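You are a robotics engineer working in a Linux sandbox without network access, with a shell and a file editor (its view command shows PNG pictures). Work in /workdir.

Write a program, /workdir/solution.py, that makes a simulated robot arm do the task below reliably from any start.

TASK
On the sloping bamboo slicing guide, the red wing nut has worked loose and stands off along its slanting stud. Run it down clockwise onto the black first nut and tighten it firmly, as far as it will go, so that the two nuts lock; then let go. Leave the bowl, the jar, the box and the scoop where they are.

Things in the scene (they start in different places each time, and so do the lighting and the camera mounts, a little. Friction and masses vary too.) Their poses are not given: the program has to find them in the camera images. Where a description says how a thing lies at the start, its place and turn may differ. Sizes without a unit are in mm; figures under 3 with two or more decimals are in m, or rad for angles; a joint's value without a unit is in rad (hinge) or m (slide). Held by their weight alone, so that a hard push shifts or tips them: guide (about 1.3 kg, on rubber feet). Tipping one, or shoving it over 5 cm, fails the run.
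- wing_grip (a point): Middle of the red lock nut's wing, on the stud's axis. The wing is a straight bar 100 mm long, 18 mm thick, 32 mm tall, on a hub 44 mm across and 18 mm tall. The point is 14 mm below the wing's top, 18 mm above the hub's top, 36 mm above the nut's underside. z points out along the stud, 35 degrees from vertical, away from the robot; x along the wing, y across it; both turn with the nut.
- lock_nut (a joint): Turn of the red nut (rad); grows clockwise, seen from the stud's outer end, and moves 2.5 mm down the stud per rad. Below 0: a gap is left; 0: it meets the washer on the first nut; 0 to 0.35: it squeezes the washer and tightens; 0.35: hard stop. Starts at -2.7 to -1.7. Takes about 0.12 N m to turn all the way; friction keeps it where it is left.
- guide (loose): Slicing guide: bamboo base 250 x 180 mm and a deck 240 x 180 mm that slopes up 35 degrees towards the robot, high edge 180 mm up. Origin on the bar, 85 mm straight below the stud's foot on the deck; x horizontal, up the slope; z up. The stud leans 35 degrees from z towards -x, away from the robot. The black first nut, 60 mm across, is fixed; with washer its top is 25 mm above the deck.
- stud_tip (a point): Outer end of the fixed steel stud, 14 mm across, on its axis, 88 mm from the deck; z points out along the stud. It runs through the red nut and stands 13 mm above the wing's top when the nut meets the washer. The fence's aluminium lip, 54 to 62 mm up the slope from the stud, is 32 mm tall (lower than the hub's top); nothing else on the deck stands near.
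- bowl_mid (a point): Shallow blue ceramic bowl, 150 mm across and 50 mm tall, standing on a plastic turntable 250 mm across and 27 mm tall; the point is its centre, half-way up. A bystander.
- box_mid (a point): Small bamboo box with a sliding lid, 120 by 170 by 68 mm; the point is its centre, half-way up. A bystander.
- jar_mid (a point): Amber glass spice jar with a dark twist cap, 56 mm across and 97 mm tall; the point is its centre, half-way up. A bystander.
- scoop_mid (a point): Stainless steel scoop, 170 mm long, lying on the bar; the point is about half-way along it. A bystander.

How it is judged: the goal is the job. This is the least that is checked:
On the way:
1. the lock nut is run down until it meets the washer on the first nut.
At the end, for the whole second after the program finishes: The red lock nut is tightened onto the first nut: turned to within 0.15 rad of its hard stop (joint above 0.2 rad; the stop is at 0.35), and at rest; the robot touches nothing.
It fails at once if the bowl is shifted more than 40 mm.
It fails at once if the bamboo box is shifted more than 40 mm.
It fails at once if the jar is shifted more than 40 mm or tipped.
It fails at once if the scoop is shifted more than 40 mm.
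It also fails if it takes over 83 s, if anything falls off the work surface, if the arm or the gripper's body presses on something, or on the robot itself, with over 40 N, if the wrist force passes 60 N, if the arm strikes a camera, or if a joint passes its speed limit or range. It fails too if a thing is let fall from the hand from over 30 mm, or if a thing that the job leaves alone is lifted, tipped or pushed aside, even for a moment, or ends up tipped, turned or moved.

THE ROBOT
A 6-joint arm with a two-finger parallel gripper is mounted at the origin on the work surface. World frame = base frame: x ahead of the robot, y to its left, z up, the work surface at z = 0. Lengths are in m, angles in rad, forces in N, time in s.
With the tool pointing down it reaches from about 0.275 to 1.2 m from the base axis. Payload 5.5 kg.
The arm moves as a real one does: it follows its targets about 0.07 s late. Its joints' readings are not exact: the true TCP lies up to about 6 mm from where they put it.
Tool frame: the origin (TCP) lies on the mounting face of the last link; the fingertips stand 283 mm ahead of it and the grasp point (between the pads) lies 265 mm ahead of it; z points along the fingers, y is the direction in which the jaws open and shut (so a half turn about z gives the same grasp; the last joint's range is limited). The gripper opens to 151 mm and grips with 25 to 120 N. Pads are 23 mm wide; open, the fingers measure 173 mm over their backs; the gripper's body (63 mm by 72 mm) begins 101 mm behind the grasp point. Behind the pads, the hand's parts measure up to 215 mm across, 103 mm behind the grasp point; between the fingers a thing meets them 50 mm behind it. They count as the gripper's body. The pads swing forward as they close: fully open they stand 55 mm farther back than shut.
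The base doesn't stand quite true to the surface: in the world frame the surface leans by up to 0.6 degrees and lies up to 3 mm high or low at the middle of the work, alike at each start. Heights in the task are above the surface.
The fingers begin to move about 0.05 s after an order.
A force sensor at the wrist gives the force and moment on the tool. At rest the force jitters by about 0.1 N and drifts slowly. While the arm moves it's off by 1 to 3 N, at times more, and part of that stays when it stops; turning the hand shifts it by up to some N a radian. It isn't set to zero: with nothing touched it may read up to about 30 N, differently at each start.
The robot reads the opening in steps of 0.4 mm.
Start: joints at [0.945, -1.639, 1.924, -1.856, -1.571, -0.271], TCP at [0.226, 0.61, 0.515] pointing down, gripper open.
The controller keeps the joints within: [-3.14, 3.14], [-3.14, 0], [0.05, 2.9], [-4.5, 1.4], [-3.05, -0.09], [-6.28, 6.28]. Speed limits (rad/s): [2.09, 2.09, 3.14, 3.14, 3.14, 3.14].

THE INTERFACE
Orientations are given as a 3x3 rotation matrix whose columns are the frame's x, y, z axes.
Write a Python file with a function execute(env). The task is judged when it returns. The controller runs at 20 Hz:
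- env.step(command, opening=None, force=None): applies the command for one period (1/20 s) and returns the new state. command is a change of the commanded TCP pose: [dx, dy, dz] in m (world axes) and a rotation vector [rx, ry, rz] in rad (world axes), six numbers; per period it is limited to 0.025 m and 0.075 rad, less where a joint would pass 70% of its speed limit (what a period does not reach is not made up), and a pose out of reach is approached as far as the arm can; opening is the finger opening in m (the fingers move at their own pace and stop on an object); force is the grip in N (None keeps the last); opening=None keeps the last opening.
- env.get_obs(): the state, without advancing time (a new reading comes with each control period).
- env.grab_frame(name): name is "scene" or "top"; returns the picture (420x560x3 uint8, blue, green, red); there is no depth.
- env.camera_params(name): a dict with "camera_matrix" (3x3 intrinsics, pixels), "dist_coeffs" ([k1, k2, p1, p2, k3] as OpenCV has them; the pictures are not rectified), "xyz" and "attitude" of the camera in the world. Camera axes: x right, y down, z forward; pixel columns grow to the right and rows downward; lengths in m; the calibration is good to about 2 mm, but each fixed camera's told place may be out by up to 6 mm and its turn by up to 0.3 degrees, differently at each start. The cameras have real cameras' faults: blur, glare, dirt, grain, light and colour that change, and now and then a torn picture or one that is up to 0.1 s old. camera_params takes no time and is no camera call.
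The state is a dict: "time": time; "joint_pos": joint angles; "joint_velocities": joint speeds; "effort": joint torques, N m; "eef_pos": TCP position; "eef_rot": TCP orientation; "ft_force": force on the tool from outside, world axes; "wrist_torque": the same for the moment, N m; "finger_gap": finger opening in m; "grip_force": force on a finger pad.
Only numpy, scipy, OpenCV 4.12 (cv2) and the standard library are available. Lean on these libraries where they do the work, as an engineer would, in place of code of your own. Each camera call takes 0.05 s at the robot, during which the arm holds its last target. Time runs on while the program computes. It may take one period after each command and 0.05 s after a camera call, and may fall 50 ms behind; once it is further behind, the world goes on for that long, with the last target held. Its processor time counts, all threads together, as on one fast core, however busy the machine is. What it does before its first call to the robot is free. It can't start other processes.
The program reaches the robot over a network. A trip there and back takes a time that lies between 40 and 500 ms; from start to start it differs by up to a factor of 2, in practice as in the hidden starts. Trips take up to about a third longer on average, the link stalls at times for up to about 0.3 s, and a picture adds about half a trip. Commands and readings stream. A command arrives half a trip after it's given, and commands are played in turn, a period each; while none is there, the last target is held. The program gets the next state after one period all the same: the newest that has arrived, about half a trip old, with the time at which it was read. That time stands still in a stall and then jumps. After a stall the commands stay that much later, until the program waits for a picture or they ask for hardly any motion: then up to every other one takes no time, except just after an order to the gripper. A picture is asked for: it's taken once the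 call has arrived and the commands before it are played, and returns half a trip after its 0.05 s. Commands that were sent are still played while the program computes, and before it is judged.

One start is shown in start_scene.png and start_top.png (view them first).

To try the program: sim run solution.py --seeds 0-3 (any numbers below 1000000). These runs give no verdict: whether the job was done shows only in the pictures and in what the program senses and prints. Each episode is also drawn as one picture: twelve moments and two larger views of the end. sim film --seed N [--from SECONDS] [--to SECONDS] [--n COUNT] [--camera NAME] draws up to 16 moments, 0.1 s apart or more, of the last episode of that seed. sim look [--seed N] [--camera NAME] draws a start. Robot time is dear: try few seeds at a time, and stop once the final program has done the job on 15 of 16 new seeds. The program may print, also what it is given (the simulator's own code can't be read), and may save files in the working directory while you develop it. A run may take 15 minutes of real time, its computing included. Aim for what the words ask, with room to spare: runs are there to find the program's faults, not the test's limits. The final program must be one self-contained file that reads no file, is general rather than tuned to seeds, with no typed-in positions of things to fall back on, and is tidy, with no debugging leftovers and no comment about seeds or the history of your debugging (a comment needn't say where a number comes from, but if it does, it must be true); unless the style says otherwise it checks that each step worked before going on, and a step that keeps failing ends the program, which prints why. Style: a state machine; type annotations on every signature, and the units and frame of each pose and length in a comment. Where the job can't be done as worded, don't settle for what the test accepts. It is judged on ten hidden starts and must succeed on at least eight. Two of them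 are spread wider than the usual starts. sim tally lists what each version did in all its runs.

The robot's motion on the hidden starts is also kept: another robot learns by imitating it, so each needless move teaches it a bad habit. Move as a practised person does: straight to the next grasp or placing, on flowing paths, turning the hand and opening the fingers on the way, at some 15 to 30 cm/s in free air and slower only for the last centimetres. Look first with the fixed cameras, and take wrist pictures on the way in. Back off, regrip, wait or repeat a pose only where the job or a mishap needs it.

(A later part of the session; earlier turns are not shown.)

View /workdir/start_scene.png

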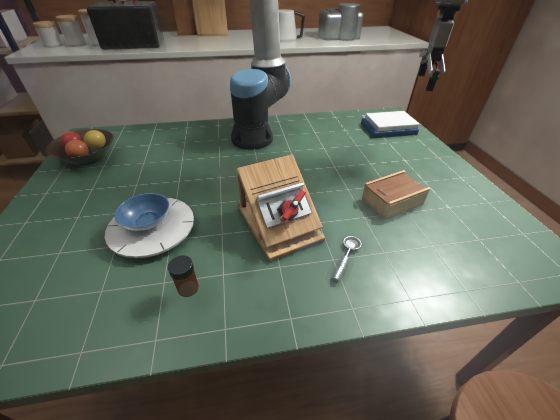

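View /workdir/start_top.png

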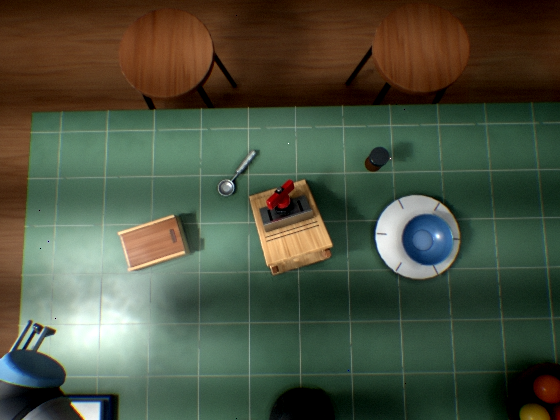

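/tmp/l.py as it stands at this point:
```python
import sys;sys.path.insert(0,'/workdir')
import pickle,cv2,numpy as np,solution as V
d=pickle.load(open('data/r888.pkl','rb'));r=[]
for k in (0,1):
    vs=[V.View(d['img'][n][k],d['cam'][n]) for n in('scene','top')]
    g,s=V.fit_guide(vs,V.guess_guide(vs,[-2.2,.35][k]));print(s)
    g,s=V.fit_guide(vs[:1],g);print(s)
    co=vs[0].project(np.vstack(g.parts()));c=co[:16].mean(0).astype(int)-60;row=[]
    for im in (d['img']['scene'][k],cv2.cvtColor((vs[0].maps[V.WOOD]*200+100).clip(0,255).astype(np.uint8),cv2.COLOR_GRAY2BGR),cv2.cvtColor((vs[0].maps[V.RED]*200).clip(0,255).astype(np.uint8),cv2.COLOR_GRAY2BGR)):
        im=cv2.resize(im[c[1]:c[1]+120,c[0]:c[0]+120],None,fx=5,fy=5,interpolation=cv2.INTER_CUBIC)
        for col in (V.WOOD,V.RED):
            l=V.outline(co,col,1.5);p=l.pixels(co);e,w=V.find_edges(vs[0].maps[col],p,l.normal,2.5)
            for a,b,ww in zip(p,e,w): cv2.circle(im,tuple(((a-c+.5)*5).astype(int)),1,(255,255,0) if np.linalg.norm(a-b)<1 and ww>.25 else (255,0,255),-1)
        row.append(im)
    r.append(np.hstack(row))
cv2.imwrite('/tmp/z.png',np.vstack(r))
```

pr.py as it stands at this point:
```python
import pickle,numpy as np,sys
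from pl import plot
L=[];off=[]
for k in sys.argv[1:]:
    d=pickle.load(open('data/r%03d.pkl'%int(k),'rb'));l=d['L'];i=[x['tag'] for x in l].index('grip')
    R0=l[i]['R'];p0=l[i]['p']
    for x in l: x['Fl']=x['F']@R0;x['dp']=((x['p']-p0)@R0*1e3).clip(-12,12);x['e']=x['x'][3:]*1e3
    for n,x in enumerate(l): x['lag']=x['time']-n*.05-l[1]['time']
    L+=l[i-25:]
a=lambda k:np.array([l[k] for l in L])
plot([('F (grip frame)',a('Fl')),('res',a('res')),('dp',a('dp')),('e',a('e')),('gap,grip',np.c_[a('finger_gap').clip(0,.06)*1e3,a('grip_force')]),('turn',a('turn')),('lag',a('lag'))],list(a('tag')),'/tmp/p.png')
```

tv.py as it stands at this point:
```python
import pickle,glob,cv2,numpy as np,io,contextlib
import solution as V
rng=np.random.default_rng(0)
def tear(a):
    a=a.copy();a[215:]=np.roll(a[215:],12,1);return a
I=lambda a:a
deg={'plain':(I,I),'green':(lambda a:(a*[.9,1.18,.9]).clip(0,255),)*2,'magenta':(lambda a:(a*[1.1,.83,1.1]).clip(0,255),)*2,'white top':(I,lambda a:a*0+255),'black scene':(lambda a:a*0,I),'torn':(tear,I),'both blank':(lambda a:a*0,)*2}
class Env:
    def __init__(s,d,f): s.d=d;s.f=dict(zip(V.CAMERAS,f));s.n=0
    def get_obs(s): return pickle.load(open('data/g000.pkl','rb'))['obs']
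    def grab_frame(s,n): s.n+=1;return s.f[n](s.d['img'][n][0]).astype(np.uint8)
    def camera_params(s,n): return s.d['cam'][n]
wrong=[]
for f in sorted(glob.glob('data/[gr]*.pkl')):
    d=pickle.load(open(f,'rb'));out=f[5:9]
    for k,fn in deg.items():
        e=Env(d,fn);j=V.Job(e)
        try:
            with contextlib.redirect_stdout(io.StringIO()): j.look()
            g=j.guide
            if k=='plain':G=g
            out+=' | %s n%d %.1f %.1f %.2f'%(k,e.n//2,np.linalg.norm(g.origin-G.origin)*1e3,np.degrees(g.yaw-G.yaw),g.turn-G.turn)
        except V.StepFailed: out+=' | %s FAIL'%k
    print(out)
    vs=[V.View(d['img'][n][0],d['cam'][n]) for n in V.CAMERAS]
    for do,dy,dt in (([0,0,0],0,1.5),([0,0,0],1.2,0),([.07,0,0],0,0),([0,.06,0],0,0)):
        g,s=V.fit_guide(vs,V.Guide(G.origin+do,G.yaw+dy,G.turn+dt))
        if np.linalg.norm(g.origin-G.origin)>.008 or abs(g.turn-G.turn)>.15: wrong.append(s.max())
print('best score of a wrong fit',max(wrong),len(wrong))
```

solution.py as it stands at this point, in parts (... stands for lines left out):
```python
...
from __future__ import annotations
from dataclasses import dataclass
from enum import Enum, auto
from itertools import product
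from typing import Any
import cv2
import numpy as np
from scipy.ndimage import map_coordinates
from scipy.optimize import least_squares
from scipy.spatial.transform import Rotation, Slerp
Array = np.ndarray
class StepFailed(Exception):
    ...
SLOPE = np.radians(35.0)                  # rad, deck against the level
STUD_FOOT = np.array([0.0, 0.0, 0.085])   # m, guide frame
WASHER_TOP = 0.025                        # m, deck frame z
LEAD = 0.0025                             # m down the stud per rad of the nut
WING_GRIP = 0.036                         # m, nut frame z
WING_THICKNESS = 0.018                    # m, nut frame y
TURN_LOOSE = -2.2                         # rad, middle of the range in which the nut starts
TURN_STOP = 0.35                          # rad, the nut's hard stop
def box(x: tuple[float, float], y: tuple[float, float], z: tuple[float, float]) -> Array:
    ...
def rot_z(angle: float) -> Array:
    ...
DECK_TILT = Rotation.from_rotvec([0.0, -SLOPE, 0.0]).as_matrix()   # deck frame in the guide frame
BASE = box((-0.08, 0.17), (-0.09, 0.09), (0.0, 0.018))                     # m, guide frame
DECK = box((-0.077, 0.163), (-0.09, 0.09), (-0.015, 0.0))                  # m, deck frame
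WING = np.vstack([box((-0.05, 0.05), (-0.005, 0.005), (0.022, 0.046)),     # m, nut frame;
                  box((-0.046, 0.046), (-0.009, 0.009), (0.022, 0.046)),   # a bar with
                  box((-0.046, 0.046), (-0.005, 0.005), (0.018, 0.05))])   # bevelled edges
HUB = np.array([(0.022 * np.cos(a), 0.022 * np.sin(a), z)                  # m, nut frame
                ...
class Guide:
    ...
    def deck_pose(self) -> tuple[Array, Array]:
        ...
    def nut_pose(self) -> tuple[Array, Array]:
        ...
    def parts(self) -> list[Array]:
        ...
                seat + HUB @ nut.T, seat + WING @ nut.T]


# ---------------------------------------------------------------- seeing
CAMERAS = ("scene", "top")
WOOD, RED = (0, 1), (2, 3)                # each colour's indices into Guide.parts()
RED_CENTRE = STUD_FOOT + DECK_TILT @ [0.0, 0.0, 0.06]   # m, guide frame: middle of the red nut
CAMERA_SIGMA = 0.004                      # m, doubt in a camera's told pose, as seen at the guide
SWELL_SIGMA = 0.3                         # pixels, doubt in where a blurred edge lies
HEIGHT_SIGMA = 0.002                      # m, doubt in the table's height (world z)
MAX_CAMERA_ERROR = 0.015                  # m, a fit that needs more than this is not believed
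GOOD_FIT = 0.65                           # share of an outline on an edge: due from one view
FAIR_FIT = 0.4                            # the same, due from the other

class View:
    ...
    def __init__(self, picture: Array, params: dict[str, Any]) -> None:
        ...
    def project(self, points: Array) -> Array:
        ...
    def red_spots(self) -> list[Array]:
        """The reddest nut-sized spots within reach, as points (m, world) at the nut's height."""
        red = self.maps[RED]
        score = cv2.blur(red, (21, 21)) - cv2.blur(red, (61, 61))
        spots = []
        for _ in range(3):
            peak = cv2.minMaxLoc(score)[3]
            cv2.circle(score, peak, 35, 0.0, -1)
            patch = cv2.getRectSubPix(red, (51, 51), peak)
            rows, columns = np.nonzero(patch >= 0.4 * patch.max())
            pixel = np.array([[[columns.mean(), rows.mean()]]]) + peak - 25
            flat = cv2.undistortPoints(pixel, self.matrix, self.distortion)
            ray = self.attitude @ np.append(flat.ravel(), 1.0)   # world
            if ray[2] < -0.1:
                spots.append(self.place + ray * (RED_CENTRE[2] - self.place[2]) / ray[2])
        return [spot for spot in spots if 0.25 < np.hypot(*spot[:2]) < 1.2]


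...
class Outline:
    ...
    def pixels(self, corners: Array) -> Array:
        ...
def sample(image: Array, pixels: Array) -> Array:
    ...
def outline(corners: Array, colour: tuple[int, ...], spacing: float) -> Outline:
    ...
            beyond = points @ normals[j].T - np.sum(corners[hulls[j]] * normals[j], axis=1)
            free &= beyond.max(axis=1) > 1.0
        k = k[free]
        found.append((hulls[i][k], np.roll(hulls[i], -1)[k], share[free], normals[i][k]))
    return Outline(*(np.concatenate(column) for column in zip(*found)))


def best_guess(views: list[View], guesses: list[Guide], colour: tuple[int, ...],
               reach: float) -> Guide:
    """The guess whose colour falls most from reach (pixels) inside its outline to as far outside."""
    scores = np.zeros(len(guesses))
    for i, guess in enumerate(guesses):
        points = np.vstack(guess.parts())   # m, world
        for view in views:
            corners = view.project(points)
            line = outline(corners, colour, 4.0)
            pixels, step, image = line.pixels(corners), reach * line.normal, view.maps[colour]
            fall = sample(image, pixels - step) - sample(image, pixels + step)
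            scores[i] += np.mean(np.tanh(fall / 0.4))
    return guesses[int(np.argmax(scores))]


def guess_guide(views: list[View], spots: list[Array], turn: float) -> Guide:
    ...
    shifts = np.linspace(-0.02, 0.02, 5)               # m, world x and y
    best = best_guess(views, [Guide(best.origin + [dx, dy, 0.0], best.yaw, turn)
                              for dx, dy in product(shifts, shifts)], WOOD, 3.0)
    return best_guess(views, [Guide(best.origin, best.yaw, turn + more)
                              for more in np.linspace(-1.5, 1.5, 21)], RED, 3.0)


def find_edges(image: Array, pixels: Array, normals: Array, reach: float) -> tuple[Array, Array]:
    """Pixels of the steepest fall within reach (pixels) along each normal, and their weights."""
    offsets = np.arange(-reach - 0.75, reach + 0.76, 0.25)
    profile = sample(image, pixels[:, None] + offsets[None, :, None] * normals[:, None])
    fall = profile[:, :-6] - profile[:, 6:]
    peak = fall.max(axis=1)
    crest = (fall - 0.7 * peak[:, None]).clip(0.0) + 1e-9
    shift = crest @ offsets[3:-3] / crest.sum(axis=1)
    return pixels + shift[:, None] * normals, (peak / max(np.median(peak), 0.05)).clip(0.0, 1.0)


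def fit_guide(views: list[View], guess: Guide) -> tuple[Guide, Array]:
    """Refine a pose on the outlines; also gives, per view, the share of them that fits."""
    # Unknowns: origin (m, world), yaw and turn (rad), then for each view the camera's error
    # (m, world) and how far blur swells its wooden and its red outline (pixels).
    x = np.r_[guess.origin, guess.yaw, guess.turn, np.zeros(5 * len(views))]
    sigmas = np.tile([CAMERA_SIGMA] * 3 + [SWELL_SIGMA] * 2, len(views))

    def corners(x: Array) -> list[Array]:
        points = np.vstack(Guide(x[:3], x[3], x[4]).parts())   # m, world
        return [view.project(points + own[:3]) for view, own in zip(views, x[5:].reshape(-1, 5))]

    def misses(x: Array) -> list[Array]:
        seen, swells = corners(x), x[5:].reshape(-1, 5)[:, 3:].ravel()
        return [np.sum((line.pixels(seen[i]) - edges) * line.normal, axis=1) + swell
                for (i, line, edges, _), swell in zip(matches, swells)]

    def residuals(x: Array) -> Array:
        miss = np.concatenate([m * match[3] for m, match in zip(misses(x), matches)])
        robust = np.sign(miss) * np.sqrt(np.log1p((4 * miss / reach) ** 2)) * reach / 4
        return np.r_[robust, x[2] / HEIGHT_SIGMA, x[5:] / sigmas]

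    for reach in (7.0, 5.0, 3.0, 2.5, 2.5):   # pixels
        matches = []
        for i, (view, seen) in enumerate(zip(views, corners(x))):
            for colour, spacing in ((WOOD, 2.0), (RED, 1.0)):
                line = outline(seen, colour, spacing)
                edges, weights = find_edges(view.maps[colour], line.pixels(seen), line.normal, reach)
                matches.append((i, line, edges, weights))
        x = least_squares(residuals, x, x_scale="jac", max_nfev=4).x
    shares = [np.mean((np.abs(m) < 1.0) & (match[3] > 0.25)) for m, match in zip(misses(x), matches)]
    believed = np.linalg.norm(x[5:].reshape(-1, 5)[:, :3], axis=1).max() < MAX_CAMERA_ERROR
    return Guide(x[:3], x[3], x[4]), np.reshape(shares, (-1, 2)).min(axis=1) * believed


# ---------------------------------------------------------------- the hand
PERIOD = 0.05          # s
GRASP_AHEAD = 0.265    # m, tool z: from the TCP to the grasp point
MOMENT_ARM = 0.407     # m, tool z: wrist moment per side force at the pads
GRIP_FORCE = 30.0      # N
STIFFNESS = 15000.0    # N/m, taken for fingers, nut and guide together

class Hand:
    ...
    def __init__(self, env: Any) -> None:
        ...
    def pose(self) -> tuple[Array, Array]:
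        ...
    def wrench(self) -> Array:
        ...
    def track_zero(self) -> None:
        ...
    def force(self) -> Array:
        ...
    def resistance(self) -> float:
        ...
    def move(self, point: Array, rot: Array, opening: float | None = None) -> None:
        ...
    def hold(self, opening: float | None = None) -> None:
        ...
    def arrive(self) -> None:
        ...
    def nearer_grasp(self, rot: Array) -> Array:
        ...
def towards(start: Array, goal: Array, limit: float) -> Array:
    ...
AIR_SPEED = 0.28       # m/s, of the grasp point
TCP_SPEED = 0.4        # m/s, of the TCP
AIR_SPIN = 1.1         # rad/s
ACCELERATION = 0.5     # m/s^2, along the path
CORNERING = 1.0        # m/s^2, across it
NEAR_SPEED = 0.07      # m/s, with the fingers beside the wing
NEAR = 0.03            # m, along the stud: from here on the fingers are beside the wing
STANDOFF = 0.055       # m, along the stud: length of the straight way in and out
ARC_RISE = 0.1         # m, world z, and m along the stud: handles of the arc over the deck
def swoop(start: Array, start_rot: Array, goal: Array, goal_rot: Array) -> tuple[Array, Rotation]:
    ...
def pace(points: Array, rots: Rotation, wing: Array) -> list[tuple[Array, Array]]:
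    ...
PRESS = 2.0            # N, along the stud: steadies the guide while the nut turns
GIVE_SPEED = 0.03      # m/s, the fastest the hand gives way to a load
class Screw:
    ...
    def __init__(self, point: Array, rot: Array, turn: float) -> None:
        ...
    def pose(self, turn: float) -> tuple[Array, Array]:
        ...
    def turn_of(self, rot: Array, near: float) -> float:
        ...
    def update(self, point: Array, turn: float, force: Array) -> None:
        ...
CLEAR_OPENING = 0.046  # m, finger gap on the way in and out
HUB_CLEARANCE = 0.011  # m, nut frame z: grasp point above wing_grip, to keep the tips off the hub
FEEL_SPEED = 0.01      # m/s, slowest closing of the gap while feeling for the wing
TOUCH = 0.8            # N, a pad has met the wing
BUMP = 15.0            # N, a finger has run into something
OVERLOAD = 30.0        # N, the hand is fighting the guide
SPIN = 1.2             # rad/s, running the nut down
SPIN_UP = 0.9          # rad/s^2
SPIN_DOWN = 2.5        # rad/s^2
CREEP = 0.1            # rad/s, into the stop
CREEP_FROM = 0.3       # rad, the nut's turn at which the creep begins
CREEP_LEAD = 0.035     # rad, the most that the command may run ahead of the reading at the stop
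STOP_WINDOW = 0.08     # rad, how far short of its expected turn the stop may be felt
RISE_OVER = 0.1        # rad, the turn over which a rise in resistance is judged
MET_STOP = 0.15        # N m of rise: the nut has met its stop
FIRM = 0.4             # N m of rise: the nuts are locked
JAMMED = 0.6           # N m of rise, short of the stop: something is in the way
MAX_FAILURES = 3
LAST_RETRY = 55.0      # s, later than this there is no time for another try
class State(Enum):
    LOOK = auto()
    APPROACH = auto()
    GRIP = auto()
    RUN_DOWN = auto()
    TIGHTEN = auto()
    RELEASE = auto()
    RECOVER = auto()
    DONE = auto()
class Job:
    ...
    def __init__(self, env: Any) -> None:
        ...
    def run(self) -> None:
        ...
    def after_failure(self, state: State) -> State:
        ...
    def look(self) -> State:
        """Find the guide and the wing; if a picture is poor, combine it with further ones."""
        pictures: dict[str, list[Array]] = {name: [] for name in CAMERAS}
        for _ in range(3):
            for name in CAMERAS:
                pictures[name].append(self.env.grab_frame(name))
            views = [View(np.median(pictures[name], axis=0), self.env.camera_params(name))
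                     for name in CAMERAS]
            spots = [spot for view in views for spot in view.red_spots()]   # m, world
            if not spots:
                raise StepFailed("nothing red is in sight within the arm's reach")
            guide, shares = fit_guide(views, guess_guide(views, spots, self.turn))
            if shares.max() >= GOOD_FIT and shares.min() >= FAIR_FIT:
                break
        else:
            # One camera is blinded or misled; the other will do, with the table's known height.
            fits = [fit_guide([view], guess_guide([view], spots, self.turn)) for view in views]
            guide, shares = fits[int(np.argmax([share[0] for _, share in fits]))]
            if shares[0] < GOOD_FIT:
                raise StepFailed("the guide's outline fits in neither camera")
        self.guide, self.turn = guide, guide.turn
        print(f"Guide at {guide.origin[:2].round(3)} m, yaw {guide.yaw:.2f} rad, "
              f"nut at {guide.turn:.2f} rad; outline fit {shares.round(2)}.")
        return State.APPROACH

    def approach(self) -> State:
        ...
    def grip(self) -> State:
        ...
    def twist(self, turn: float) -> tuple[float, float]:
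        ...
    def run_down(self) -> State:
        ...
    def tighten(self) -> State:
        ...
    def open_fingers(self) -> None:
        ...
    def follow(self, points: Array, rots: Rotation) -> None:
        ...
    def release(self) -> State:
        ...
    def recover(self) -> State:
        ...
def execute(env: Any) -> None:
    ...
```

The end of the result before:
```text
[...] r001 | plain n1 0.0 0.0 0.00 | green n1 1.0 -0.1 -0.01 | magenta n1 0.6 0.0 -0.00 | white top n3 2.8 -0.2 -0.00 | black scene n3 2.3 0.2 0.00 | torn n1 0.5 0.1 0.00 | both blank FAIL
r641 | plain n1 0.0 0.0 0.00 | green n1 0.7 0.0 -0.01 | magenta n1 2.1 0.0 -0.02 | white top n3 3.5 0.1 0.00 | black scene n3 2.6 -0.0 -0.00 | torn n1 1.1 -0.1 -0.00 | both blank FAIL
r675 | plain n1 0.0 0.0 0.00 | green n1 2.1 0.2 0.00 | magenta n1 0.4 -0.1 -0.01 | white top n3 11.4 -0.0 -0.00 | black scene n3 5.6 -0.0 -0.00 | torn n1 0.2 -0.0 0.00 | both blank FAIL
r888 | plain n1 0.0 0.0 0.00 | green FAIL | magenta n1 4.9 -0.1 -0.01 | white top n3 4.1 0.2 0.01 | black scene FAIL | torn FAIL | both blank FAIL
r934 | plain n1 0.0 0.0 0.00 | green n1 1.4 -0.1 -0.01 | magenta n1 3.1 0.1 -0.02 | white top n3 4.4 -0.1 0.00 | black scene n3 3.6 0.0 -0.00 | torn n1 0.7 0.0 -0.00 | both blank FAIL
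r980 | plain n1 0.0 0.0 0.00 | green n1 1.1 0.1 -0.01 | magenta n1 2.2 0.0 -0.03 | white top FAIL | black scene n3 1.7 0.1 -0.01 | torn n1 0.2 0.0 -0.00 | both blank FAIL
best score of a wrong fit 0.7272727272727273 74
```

```bash
cd /workdir; cat > /tmp/l.py <<'E'
import sys;sys.path.insert(0,'/workdir')
import pickle,cv2,numpy as np,solution as V
r=[]
for f,n in(('r888','top'),('r980','scene')):
    d=pickle.load(open('data/%s.pkl'%f,'rb'));v=V.View(d['img'][n][0],d['cam'][n]);sp=v.red_spots();print(d['g'],sp)
    if sp:
        g0=V.guess_guide([v],sp,-2.2);print(g0,V.fit_guide([v],g0))
    red=v.maps[V.RED];sc=cv2.blur(red,(21,21))-cv2.blur(red,(61,61))
    r.append(np.hstack([d['img'][n][0]]+[cv2.cvtColor(x.clip(0,255).astype(np.uint8),cv2.COLOR_GRAY2BGR) for x in(red*150,sc*500)]))
cv2.imwrite('/tmp/z.png',np.vstack(r))
E
python3 /tmp/l.py
```

View /tmp/z.png

```text
{'origin': array([5.94888906e-01, 1.24756921e-01, 1.84277868e-04]), 'yaw': np.float64(3.3612514438029715), 'turn': np.float64(-2.683754076264014)} [array([ 0.03221288, -0.67959867,  0.13414912]), array([0.62153973, 0.13004446, 0.13414912]), array([ 0.1015809 , -0.65235358,  0.13414912])]
Guide(origin=array([ 5.98458310e-01,  1.30558515e-01, -5.55111512e-17]), yaw=np.float64(3.420845333908886), turn=np.float64(-0.7000000000000002)) (Guide(origin=array([0.59592029, 0.122043  , 0.00062428]), yaw=np.float64(3.361554461888963), turn=np.float64(-0.20119037194098086)), array([0.25352113]))
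{'origin': array([0.51998099, 0.05001283, 0.00058838]), 'yaw': np.float64(3.4211781804191777), 'turn': np.float64(-2.0837308331258297)} [array([ 0.15010628, -0.66122487,  0.13414912]), array([ 0.04009785, -0.89598819,  0.13414912])]
Guide(origin=array([ 2.08534542e-02, -8.57457202e-01, -5.55111512e-17]), yaw=np.float64(2.1642082724729685), turn=np.float64(-0.7000000000000002)) (Guide(origin=array([ 2.12711203e-02, -8.57813399e-01, -4.23721783e-05]), yaw=np.float64(2.2116374447231357), turn=np.float64(-0.08720272083393357)), array([0.18656716]))
```

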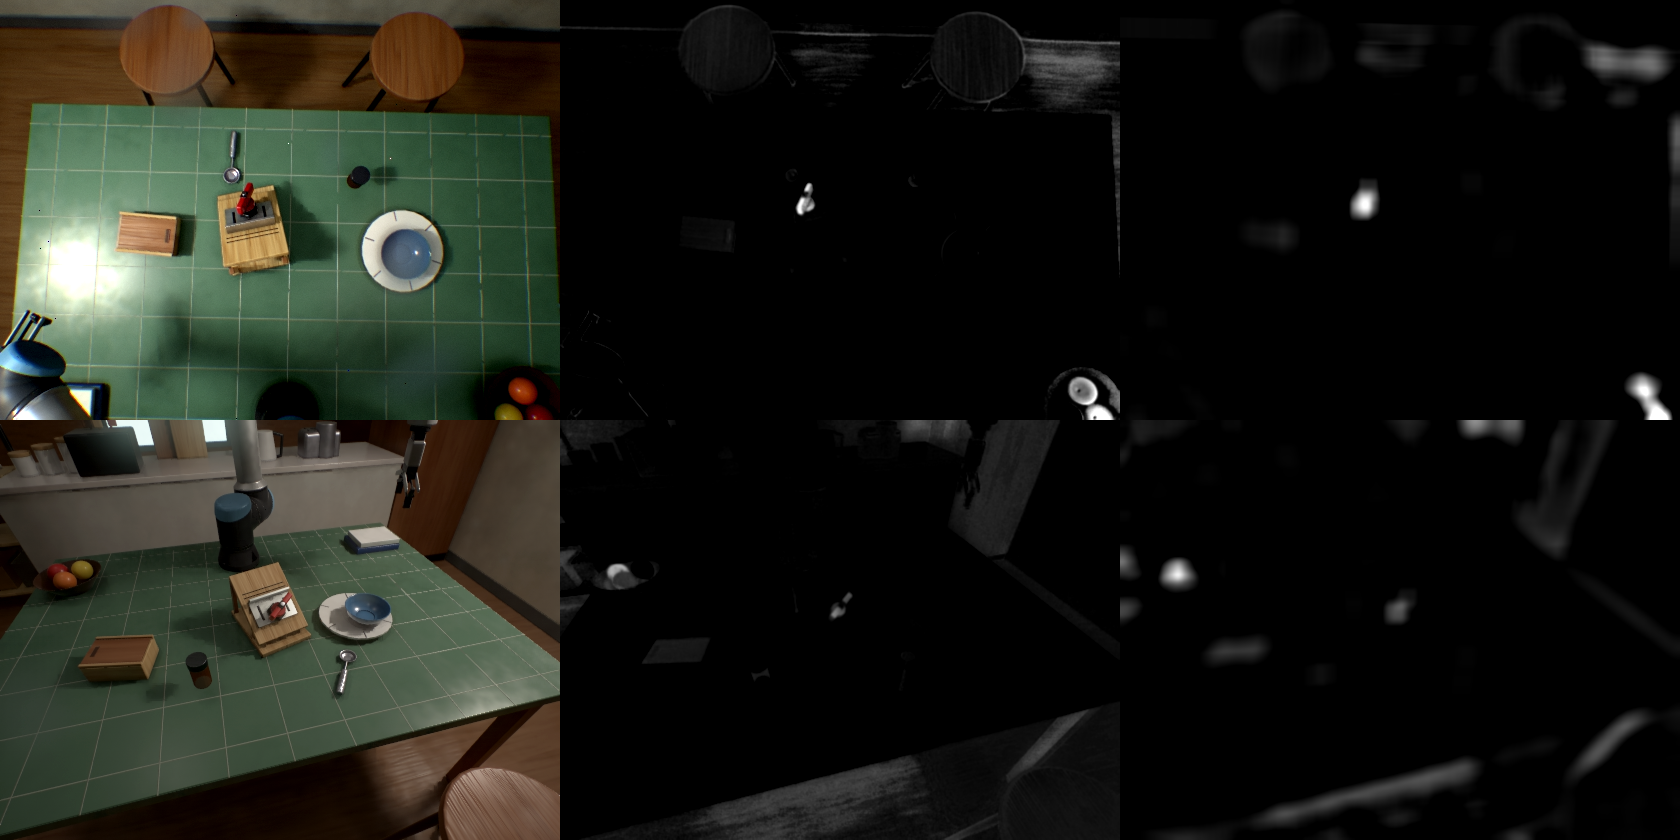

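```bash
cd /workdir; python3 - <<'E'
s=open('solution.py').read()
def rep(a,b):
    global s
    assert s.count(a)==1,a
    s=s.replace(a,b)
rep("        for _ in range(3):\n            peak","        for _ in range(12):\n            peak")
rep("return [spot for spot in spots if 0.25 < np.hypot(*spot[:2]) < 1.2]","return [spot for spot in spots if spot[0] > AHEAD and np.hypot(*spot[:2]) < REACH][:3]")
rep("CAMERA_SIGMA = 0.004 ","AHEAD, REACH = 0.2, 1.0                   # m, work area: least world x, most from the base axis\nCAMERA_SIGMA = 0.004 ")
rep("The reddest nut-sized spots within reach, as points (m, world) at the nut's height.","The work area's reddest nut-sized spots, as points (m, world) at the nut's height.")
a=s.index("def best_guess");b=s.index("def find_edges")
s=s[:a]+'''def contrast(views: list[View], seen: list[Array], colour: tuple[int, ...], reach: float) -> float:
    """How far a colour falls from reach (pixels) inside its outline to as far outside it.

    seen holds the pixels of the guide's corners in each view.
    """
    total = 0.0
    for view, corners in zip(views, seen):
        line = outline(corners, colour, 3.0)
        pixels, step, image = line.pixels(corners), reach * line.normal, view.maps[colour]
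        total += np.mean(np.tanh((sample(image, pixels - step) - sample(image, pixels + step)) / 0.4))
    return total


def guess_guide(views: list[View], spots: list[Array], turn: float) -> Guide:
    """A rough pose of the guide, with its nut at one of spots (m, world) and at turn (rad)."""

    def best(guesses: list[Guide], reach: float) -> Guide:
        scores = [contrast(views, [view.project(np.vstack(guess.parts())) for view in views],
                           WOOD, reach) for guess in guesses]
        return guesses[int(np.argmax(scores))]

    yaws = np.pi + np.radians(np.arange(-80, 81, 8))   # rad: the slope rises towards the robot
    rough = best([Guide(spot - rot_z(yaw) @ RED_CENTRE, yaw, turn)
                  for spot, yaw in product(spots, yaws)], 5.0)
    shifts = np.linspace(-0.02, 0.02, 5)               # m, world x and y
    return best([Guide(rough.origin + [dx, dy, 0.0], rough.yaw, turn)
                 for dx, dy in product(shifts, shifts)], 3.0)


'''+s[b:]
a=s.index("def fit_guide");b=s.index("# ---------------------------------------------------------------- the hand")
s=s[:a]+'''class OutlineFit:
    """Least-squares fit of the guide's outlines to the colour edges in some views.

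    The unknowns x are the origin (m, world), yaw and turn (rad), then for each view the camera's
    error (m, world) and how far blur swells its wooden and its red outline (pixels).
    """

    def __init__(self, views: list[View], guess: Guide) -> None:
        self.views = views
        self.x = np.r_[guess.origin, guess.yaw, guess.turn, np.zeros(5 * len(views))]
        self.sigmas = np.tile([CAMERA_SIGMA] * 3 + [SWELL_SIGMA] * 2, len(views))
        self.matches: list[tuple[int, Outline, Array, Array]] = []   # view, outline, edges, weights

    def corners(self, x: Array) -> list[Array]:
        """Pixels of the guide's corners in each view."""
        points = np.vstack(Guide(x[:3], x[3], x[4]).parts())   # m, world
        return [view.project(points + own[:3]) for view, own in zip(self.views, x[5:].reshape(-1, 5))]

    def misses(self, x: Array) -> list[Array]:
        """For each matched outline, how far (pixels) its points lie outside their edges."""
        seen, swells = self.corners(x), x[5:].reshape(-1, 5)[:, 3:].ravel()
        return [np.sum((line.pixels(seen[i]) - edges) * line.normal, axis=1) + swell
                for (i, line, edges, _), swell in zip(self.matches, swells)]

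    def residuals(self, x: Array, reach: float) -> Array:
        """The misses under a Cauchy loss scaled to reach (pixels), followed by the priors."""
        miss = np.concatenate([m * match[3] for m, match in zip(self.misses(x), self.matches)])
        robust = np.sign(miss) * np.sqrt(np.log1p((4 * miss / reach) ** 2)) * reach / 4
        return np.r_[robust, x[2] / HEIGHT_SIGMA, x[4] - self.x[4], x[5:] / self.sigmas]

    def refine(self, reach: float, colours: list[tuple[int, ...]]) -> None:
        """Match the outlines to edges within reach (pixels), and fit those of the given colours."""
        self.matches = []
        for i, (view, seen) in enumerate(zip(self.views, self.corners(self.x))):
            for colour, spacing in ((WOOD, 2.0), (RED, 1.0)):
                line = outline(seen, colour, spacing)
                edges, weights = find_edges(view.maps[colour], line.pixels(seen), line.normal, reach)
                self.matches.append((i, line, edges, weights * (colour in colours)))
        self.x = least_squares(self.residuals, self.x, args=(reach,), x_scale="jac", max_nfev=4).x

    def solve(self) -> tuple[Guide, Array]:
        """The pose, within a quarter turn of the guessed nut, and how well each view bears it out."""
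        for reach in (7.0, 5.0, 3.0):   # pixels
            self.refine(reach, [WOOD])
        tries = [np.r_[self.x[:4], self.x[4] + more, self.x[5:]] for more in np.linspace(-1.5, 1.5, 31)]
        self.x = tries[int(np.argmax([contrast(self.views, self.corners(x), RED, 2.0) for x in tries]))]
        for reach in (3.0, 2.5, 2.5):   # pixels
            self.refine(reach, [WOOD, RED])
        x = self.x
        shares = [np.mean((np.abs(miss) < 1.0) & (match[3] > 0.25))
                  for miss, match in zip(self.misses(x), self.matches)]
        believed = np.linalg.norm(x[5:].reshape(-1, 5)[:, :3], axis=1).max() < MAX_CAMERA_ERROR
        return Guide(x[:3], x[3], x[4]), np.reshape(shares, (-1, 2)).min(axis=1) * believed


'''+s[b:]
rep("fit_guide(views, guess_guide(views, spots, self.turn))","OutlineFit(views, guess_guide(views, spots, self.turn)).solve()")
rep("fit_guide([view], guess_guide([view], spots, self.turn))","OutlineFit([view], guess_guide([view], spots, self.turn)).solve()")
open('solution.py','w').write(s)
t=open('tv.py').read().replace("V.fit_guide(vs,V.Guide(G.origin+do,G.yaw+dy,G.turn+dt))","V.OutlineFit(vs,V.Guide(G.origin+do,G.yaw+dy,G.turn+dt)).solve()").replace("if k=='plain':G=g","if k=='plain':G=g;out+=' %.3f'%g.turn").replace("([0,0,0],0,1.5),","")
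open('tv.py','w').write(t)
E
OMP_NUM_THREADS=1 python3 tv.py
```

```text
g000 -2.321 | plain n1 0.0 0.0 0.00 | green n1 0.4 0.1 -0.00 | magenta n1 1.3 0.0 0.01 | white top n3 6.1 0.0 -0.00 | black scene n3 3.3 -0.0 0.00 | torn n1 1.4 0.0 0.00 | both blank FAIL
g001 -1.984 | plain n1 0.0 0.0 0.00 | green n1 0.8 -0.0 -0.01 | magenta n1 0.5 -0.0 -0.00 | white top n3 6.2 0.0 0.01 | black scene n3 5.2 -0.1 -0.02 | torn n1 2.8 -0.2 -0.03 | both blank FAIL
g002 -1.790 | plain n1 0.0 0.0 0.00 | green n1 1.1 -0.1 0.00 | magenta n1 1.8 0.1 -0.05 | white top n3 4.9 0.2 0.00 | black scene n3 2.4 -0.1 -0.00 | torn n1 1.3 -0.1 -0.00 | both blank FAIL
g003 -2.120 | plain n1 0.0 0.0 0.00 | green n1 1.2 -0.2 -0.01 | magenta n1 1.7 0.0 -0.00 | white top n3 2.5 0.1 0.00 | black scene n3 2.5 -0.1 -0.00 | torn n1 1.4 -0.0 0.00 | both blank FAIL
g004 -1.835 | plain n1 0.0 0.0 0.00 | green n1 0.9 -0.0 0.00 | magenta n1 1.2 0.1 -0.01 | white top n3 1.1 0.1 0.01 | black scene n3 1.0 -0.1 -0.01 | torn n1 0.9 -0.0 -0.00 | both blank FAIL
g005 -2.213 | plain n1 0.0 0.0 0.00 | green n1 1.5 0.3 -0.00 | magenta n1 0.6 -0.0 -0.02 | white top n3 4.6 0.3 0.00 | black scene n3 2.0 -0.1 -0.00 | torn n1 0.4 -0.0 0.00 | both blank FAIL
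g006 -2.159 | plain n1 0.0 0.0 0.00 | green n1 0.5 0.2 0.00 | magenta n1 1.6 -0.1 -0.01 | white top n3 1.4 0.0 0.00 | black scene n3 1.3 -0.0 -0.00 | torn n1 0.3 -0.0 -0.00 | both blank FAIL
g007 -2.191 | plain n1 0.0 0.0 0.00 | green n1 1.7 0.2 -0.01 | magenta n1 0.8 0.0 -0.00 | white top n3 6.2 -0.3 0.01 | black scene n3 3.6 0.2 -0.00 | torn n1 0.2 0.0 0.00 | both blank FAIL
g008 -2.502 | plain n1 0.0 0.0 0.00 | green n1 0.7 0.1 -0.01 | magenta n1 1.6 0.1 -0.00 | white top n3 3.8 0.3 0.00 | black scene n3 2.3 -0.2 -0.00 | torn n1 3.1 -0.2 -0.01 | both blank FAIL
g009 -1.798 | plain n1 0.0 0.0 0.00 | green n1 0.8 -0.1 -0.01 | magenta n1 0.6 0.1 -0.00 | white top n3 7.2 0.2 0.01 | black scene n3 4.0 -0.3 -0.01 | torn n1 1.0 -0.2 -0.01 | both blank FAIL
g010 -2.384 | plain n1 0.0 0.0 0.00 | green n1 0.4 -0.1 -0.01 | magenta n1 0.9 0.0 0.01 | white top n3 3.0 0.0 -0.00 | black scene n3 2.8 -0.0 0.00 | torn n1 3.4 0.1 0.01 | both blank FAIL
g011 -2.109 | plain n1 0.0 0.0 0.00 | green n1 1.0 -0.1 -0.01 | magenta n1 0.6 0.0 -0.00 | white top n3 2.8 -0.2 -0.00 | black scene n3 2.3 0.2 0.00 | torn n1 0.5 0.1 0.00 | both blank FAIL
r000 -2.502 | plain n1 0.0 0.0 0.00 | green n1 0.7 0.1 -0.01 | magenta n1 1.6 0.1 -0.00 | white top n3 3.8 0.3 0.00 | black scene n3 2.3 -0.2 -0.00 | torn n1 3.1 -0.2 -0.01 | both blank FAIL
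r001 -2.109 | plain n1 0.0 0.0 0.00 | green n1 1.0 -0.1 -0.01 | magenta n1 0.6 0.0 -0.00 | white top n3 2.8 -0.2 -0.00 | black scene n3 2.3 0.2 0.00 | torn n1 0.5 0.1 0.00 | both blank FAIL
r641 -2.290 | plain n1 0.0 0.0 0.00 | green n1 0.7 0.0 -0.01 | magenta n1 2.1 0.0 -0.02 | white top n3 3.5 0.1 0.00 | black scene n3 2.6 -0.0 -0.00 | torn n1 1.1 -0.1 -0.00 | both blank FAIL
r675 -2.234 | plain n1 0.0 0.0 0.00 | green n1 2.1 0.2 0.00 | magenta n1 0.4 -0.1 -0.01 | white top n3 11.4 -0.0 -0.00 | black scene n3 5.6 -0.0 -0.00 | torn n1 0.2 -0.0 0.00 | both blank FAIL
r888 -2.684 | plain n1 0.0 0.0 0.00 | green n3 3.6 0.1 -0.02 | magenta n1 4.9 -0.1 -0.01 | white top n3 4.1 0.2 0.01 | black scene n3 3.1 -0.2 -0.01 | torn n3 3.1 -0.2 -0.01 | both blank FAIL
r934 -1.991 | plain n1 0.0 0.0 0.00 | green n1 1.4 -0.1 -0.01 | magenta n1 3.1 0.1 -0.02 | white top n3 4.4 -0.1 0.00 | black scene n3 3.6 0.0 -0.00 | torn n1 0.8 0.0 -0.00 | both blank FAIL
r980 -2.084 | plain n1 0.0 0.0 0.00 | green n1 1.1 0.1 -0.01 | magenta n1 2.2 0.0 -0.03 | white top n3 2.3 -0.2 0.01 | black scene n3 1.7 0.1 -0.01 | torn n1 0.2 0.0 -0.00 | both blank FAIL
best score of a wrong fit 0.5308641975308642 57
```

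```bash
cd /workdir; cat solution.py dev_tail.py > dev.py; cat >> dev.py <<'E'
def sabotage(j):
    look,twist=j.look,j.twist;n=[0,0]
    def bad_look():
        s=look();n[0]+=1
        if n[0]==1:
            d=j.guide.nut_pose()[1][:,1]*.009; j.guide.origin=j.guide.origin+d
        return s
    def bad_twist(t):
        if t>0 and not n[1]: n[1]=1;raise StepFailed('injected')
        return twist(t)
    j.look,j.twist=bad_look,bad_twist
E
sim run dev.py --seeds 23,30 | tee /tmp/o.txt | grep -v drawn;  python3 pr.py $(grep -oP 'log \K\d+' /tmp/o.txt)
```

View /tmp/p.png

```text
seed 23: ran (28.5 s, 0.62 s of it while the program computed)
  peaks (forces smoothed over 0.04 s; joint_speed as a share of its limit): {'wrist_N': 6.36, 'joint_speed': 0.38}
  printed:
    Guide at [0.595 0.125] m, yaw 3.36 rad, nut at -2.68 rad; outline fit [0.68 0.96].
    RUN_DOWN failed: injected.
    Guide at [0.595 0.125] m, yaw 3.36 rad, nut at -0.07 rad; outline fit [0.85 0.88].
    Stop felt at 0.37 rad; the resistance rose by 0.45 N m.
    The nut is locked.
    axis err world [-1.   5.3  2.7] deck [ 1.4 -5.4  2.3] nut [ 1.  -5.5  2.3]
    Guide at [0.595 0.125] m, yaw 3.36 rad, nut at 0.36 rad; outline fit [0.62 0.84].
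    T 22.6  guide shift mm [0.6 0.  0.1] yaw 0.02 deg final turn 0.357
    log 587
seed 30: ran (30.15 s, 0.64 s of it while the program computed)
  peaks (forces smoothed over 0.04 s; joint_speed as a share of its limit): {'wrist_N': 9.04, 'joint_speed': 0.38}
  printed:
    Guide at [ 0.443 -0.097] m, yaw 2.93 rad, nut at -2.58 rad; outline fit [0.99 0.84].
    RUN_DOWN failed: injected.
    Guide at [ 0.444 -0.097] m, yaw 2.93 rad, nut at -0.07 rad; outline fit [0.93 0.86].
    Stop felt at 0.39 rad; the resistance rose by 0.46 N m.
    The nut is locked.
    axis err world [2.3 3.2 1.8] deck [-0.3 -3.6  2.4] nut [-0.5 -3.6  2.4]
    Guide at [ 0.444 -0.097] m, yaw 2.93 rad, nut at 0.35 rad; outline fit [0.97 0.88].
    T 23.8  guide shift mm [0.1 0.1 0.1] yaw 0.02 deg final turn 0.350
    log 549
2 run
```

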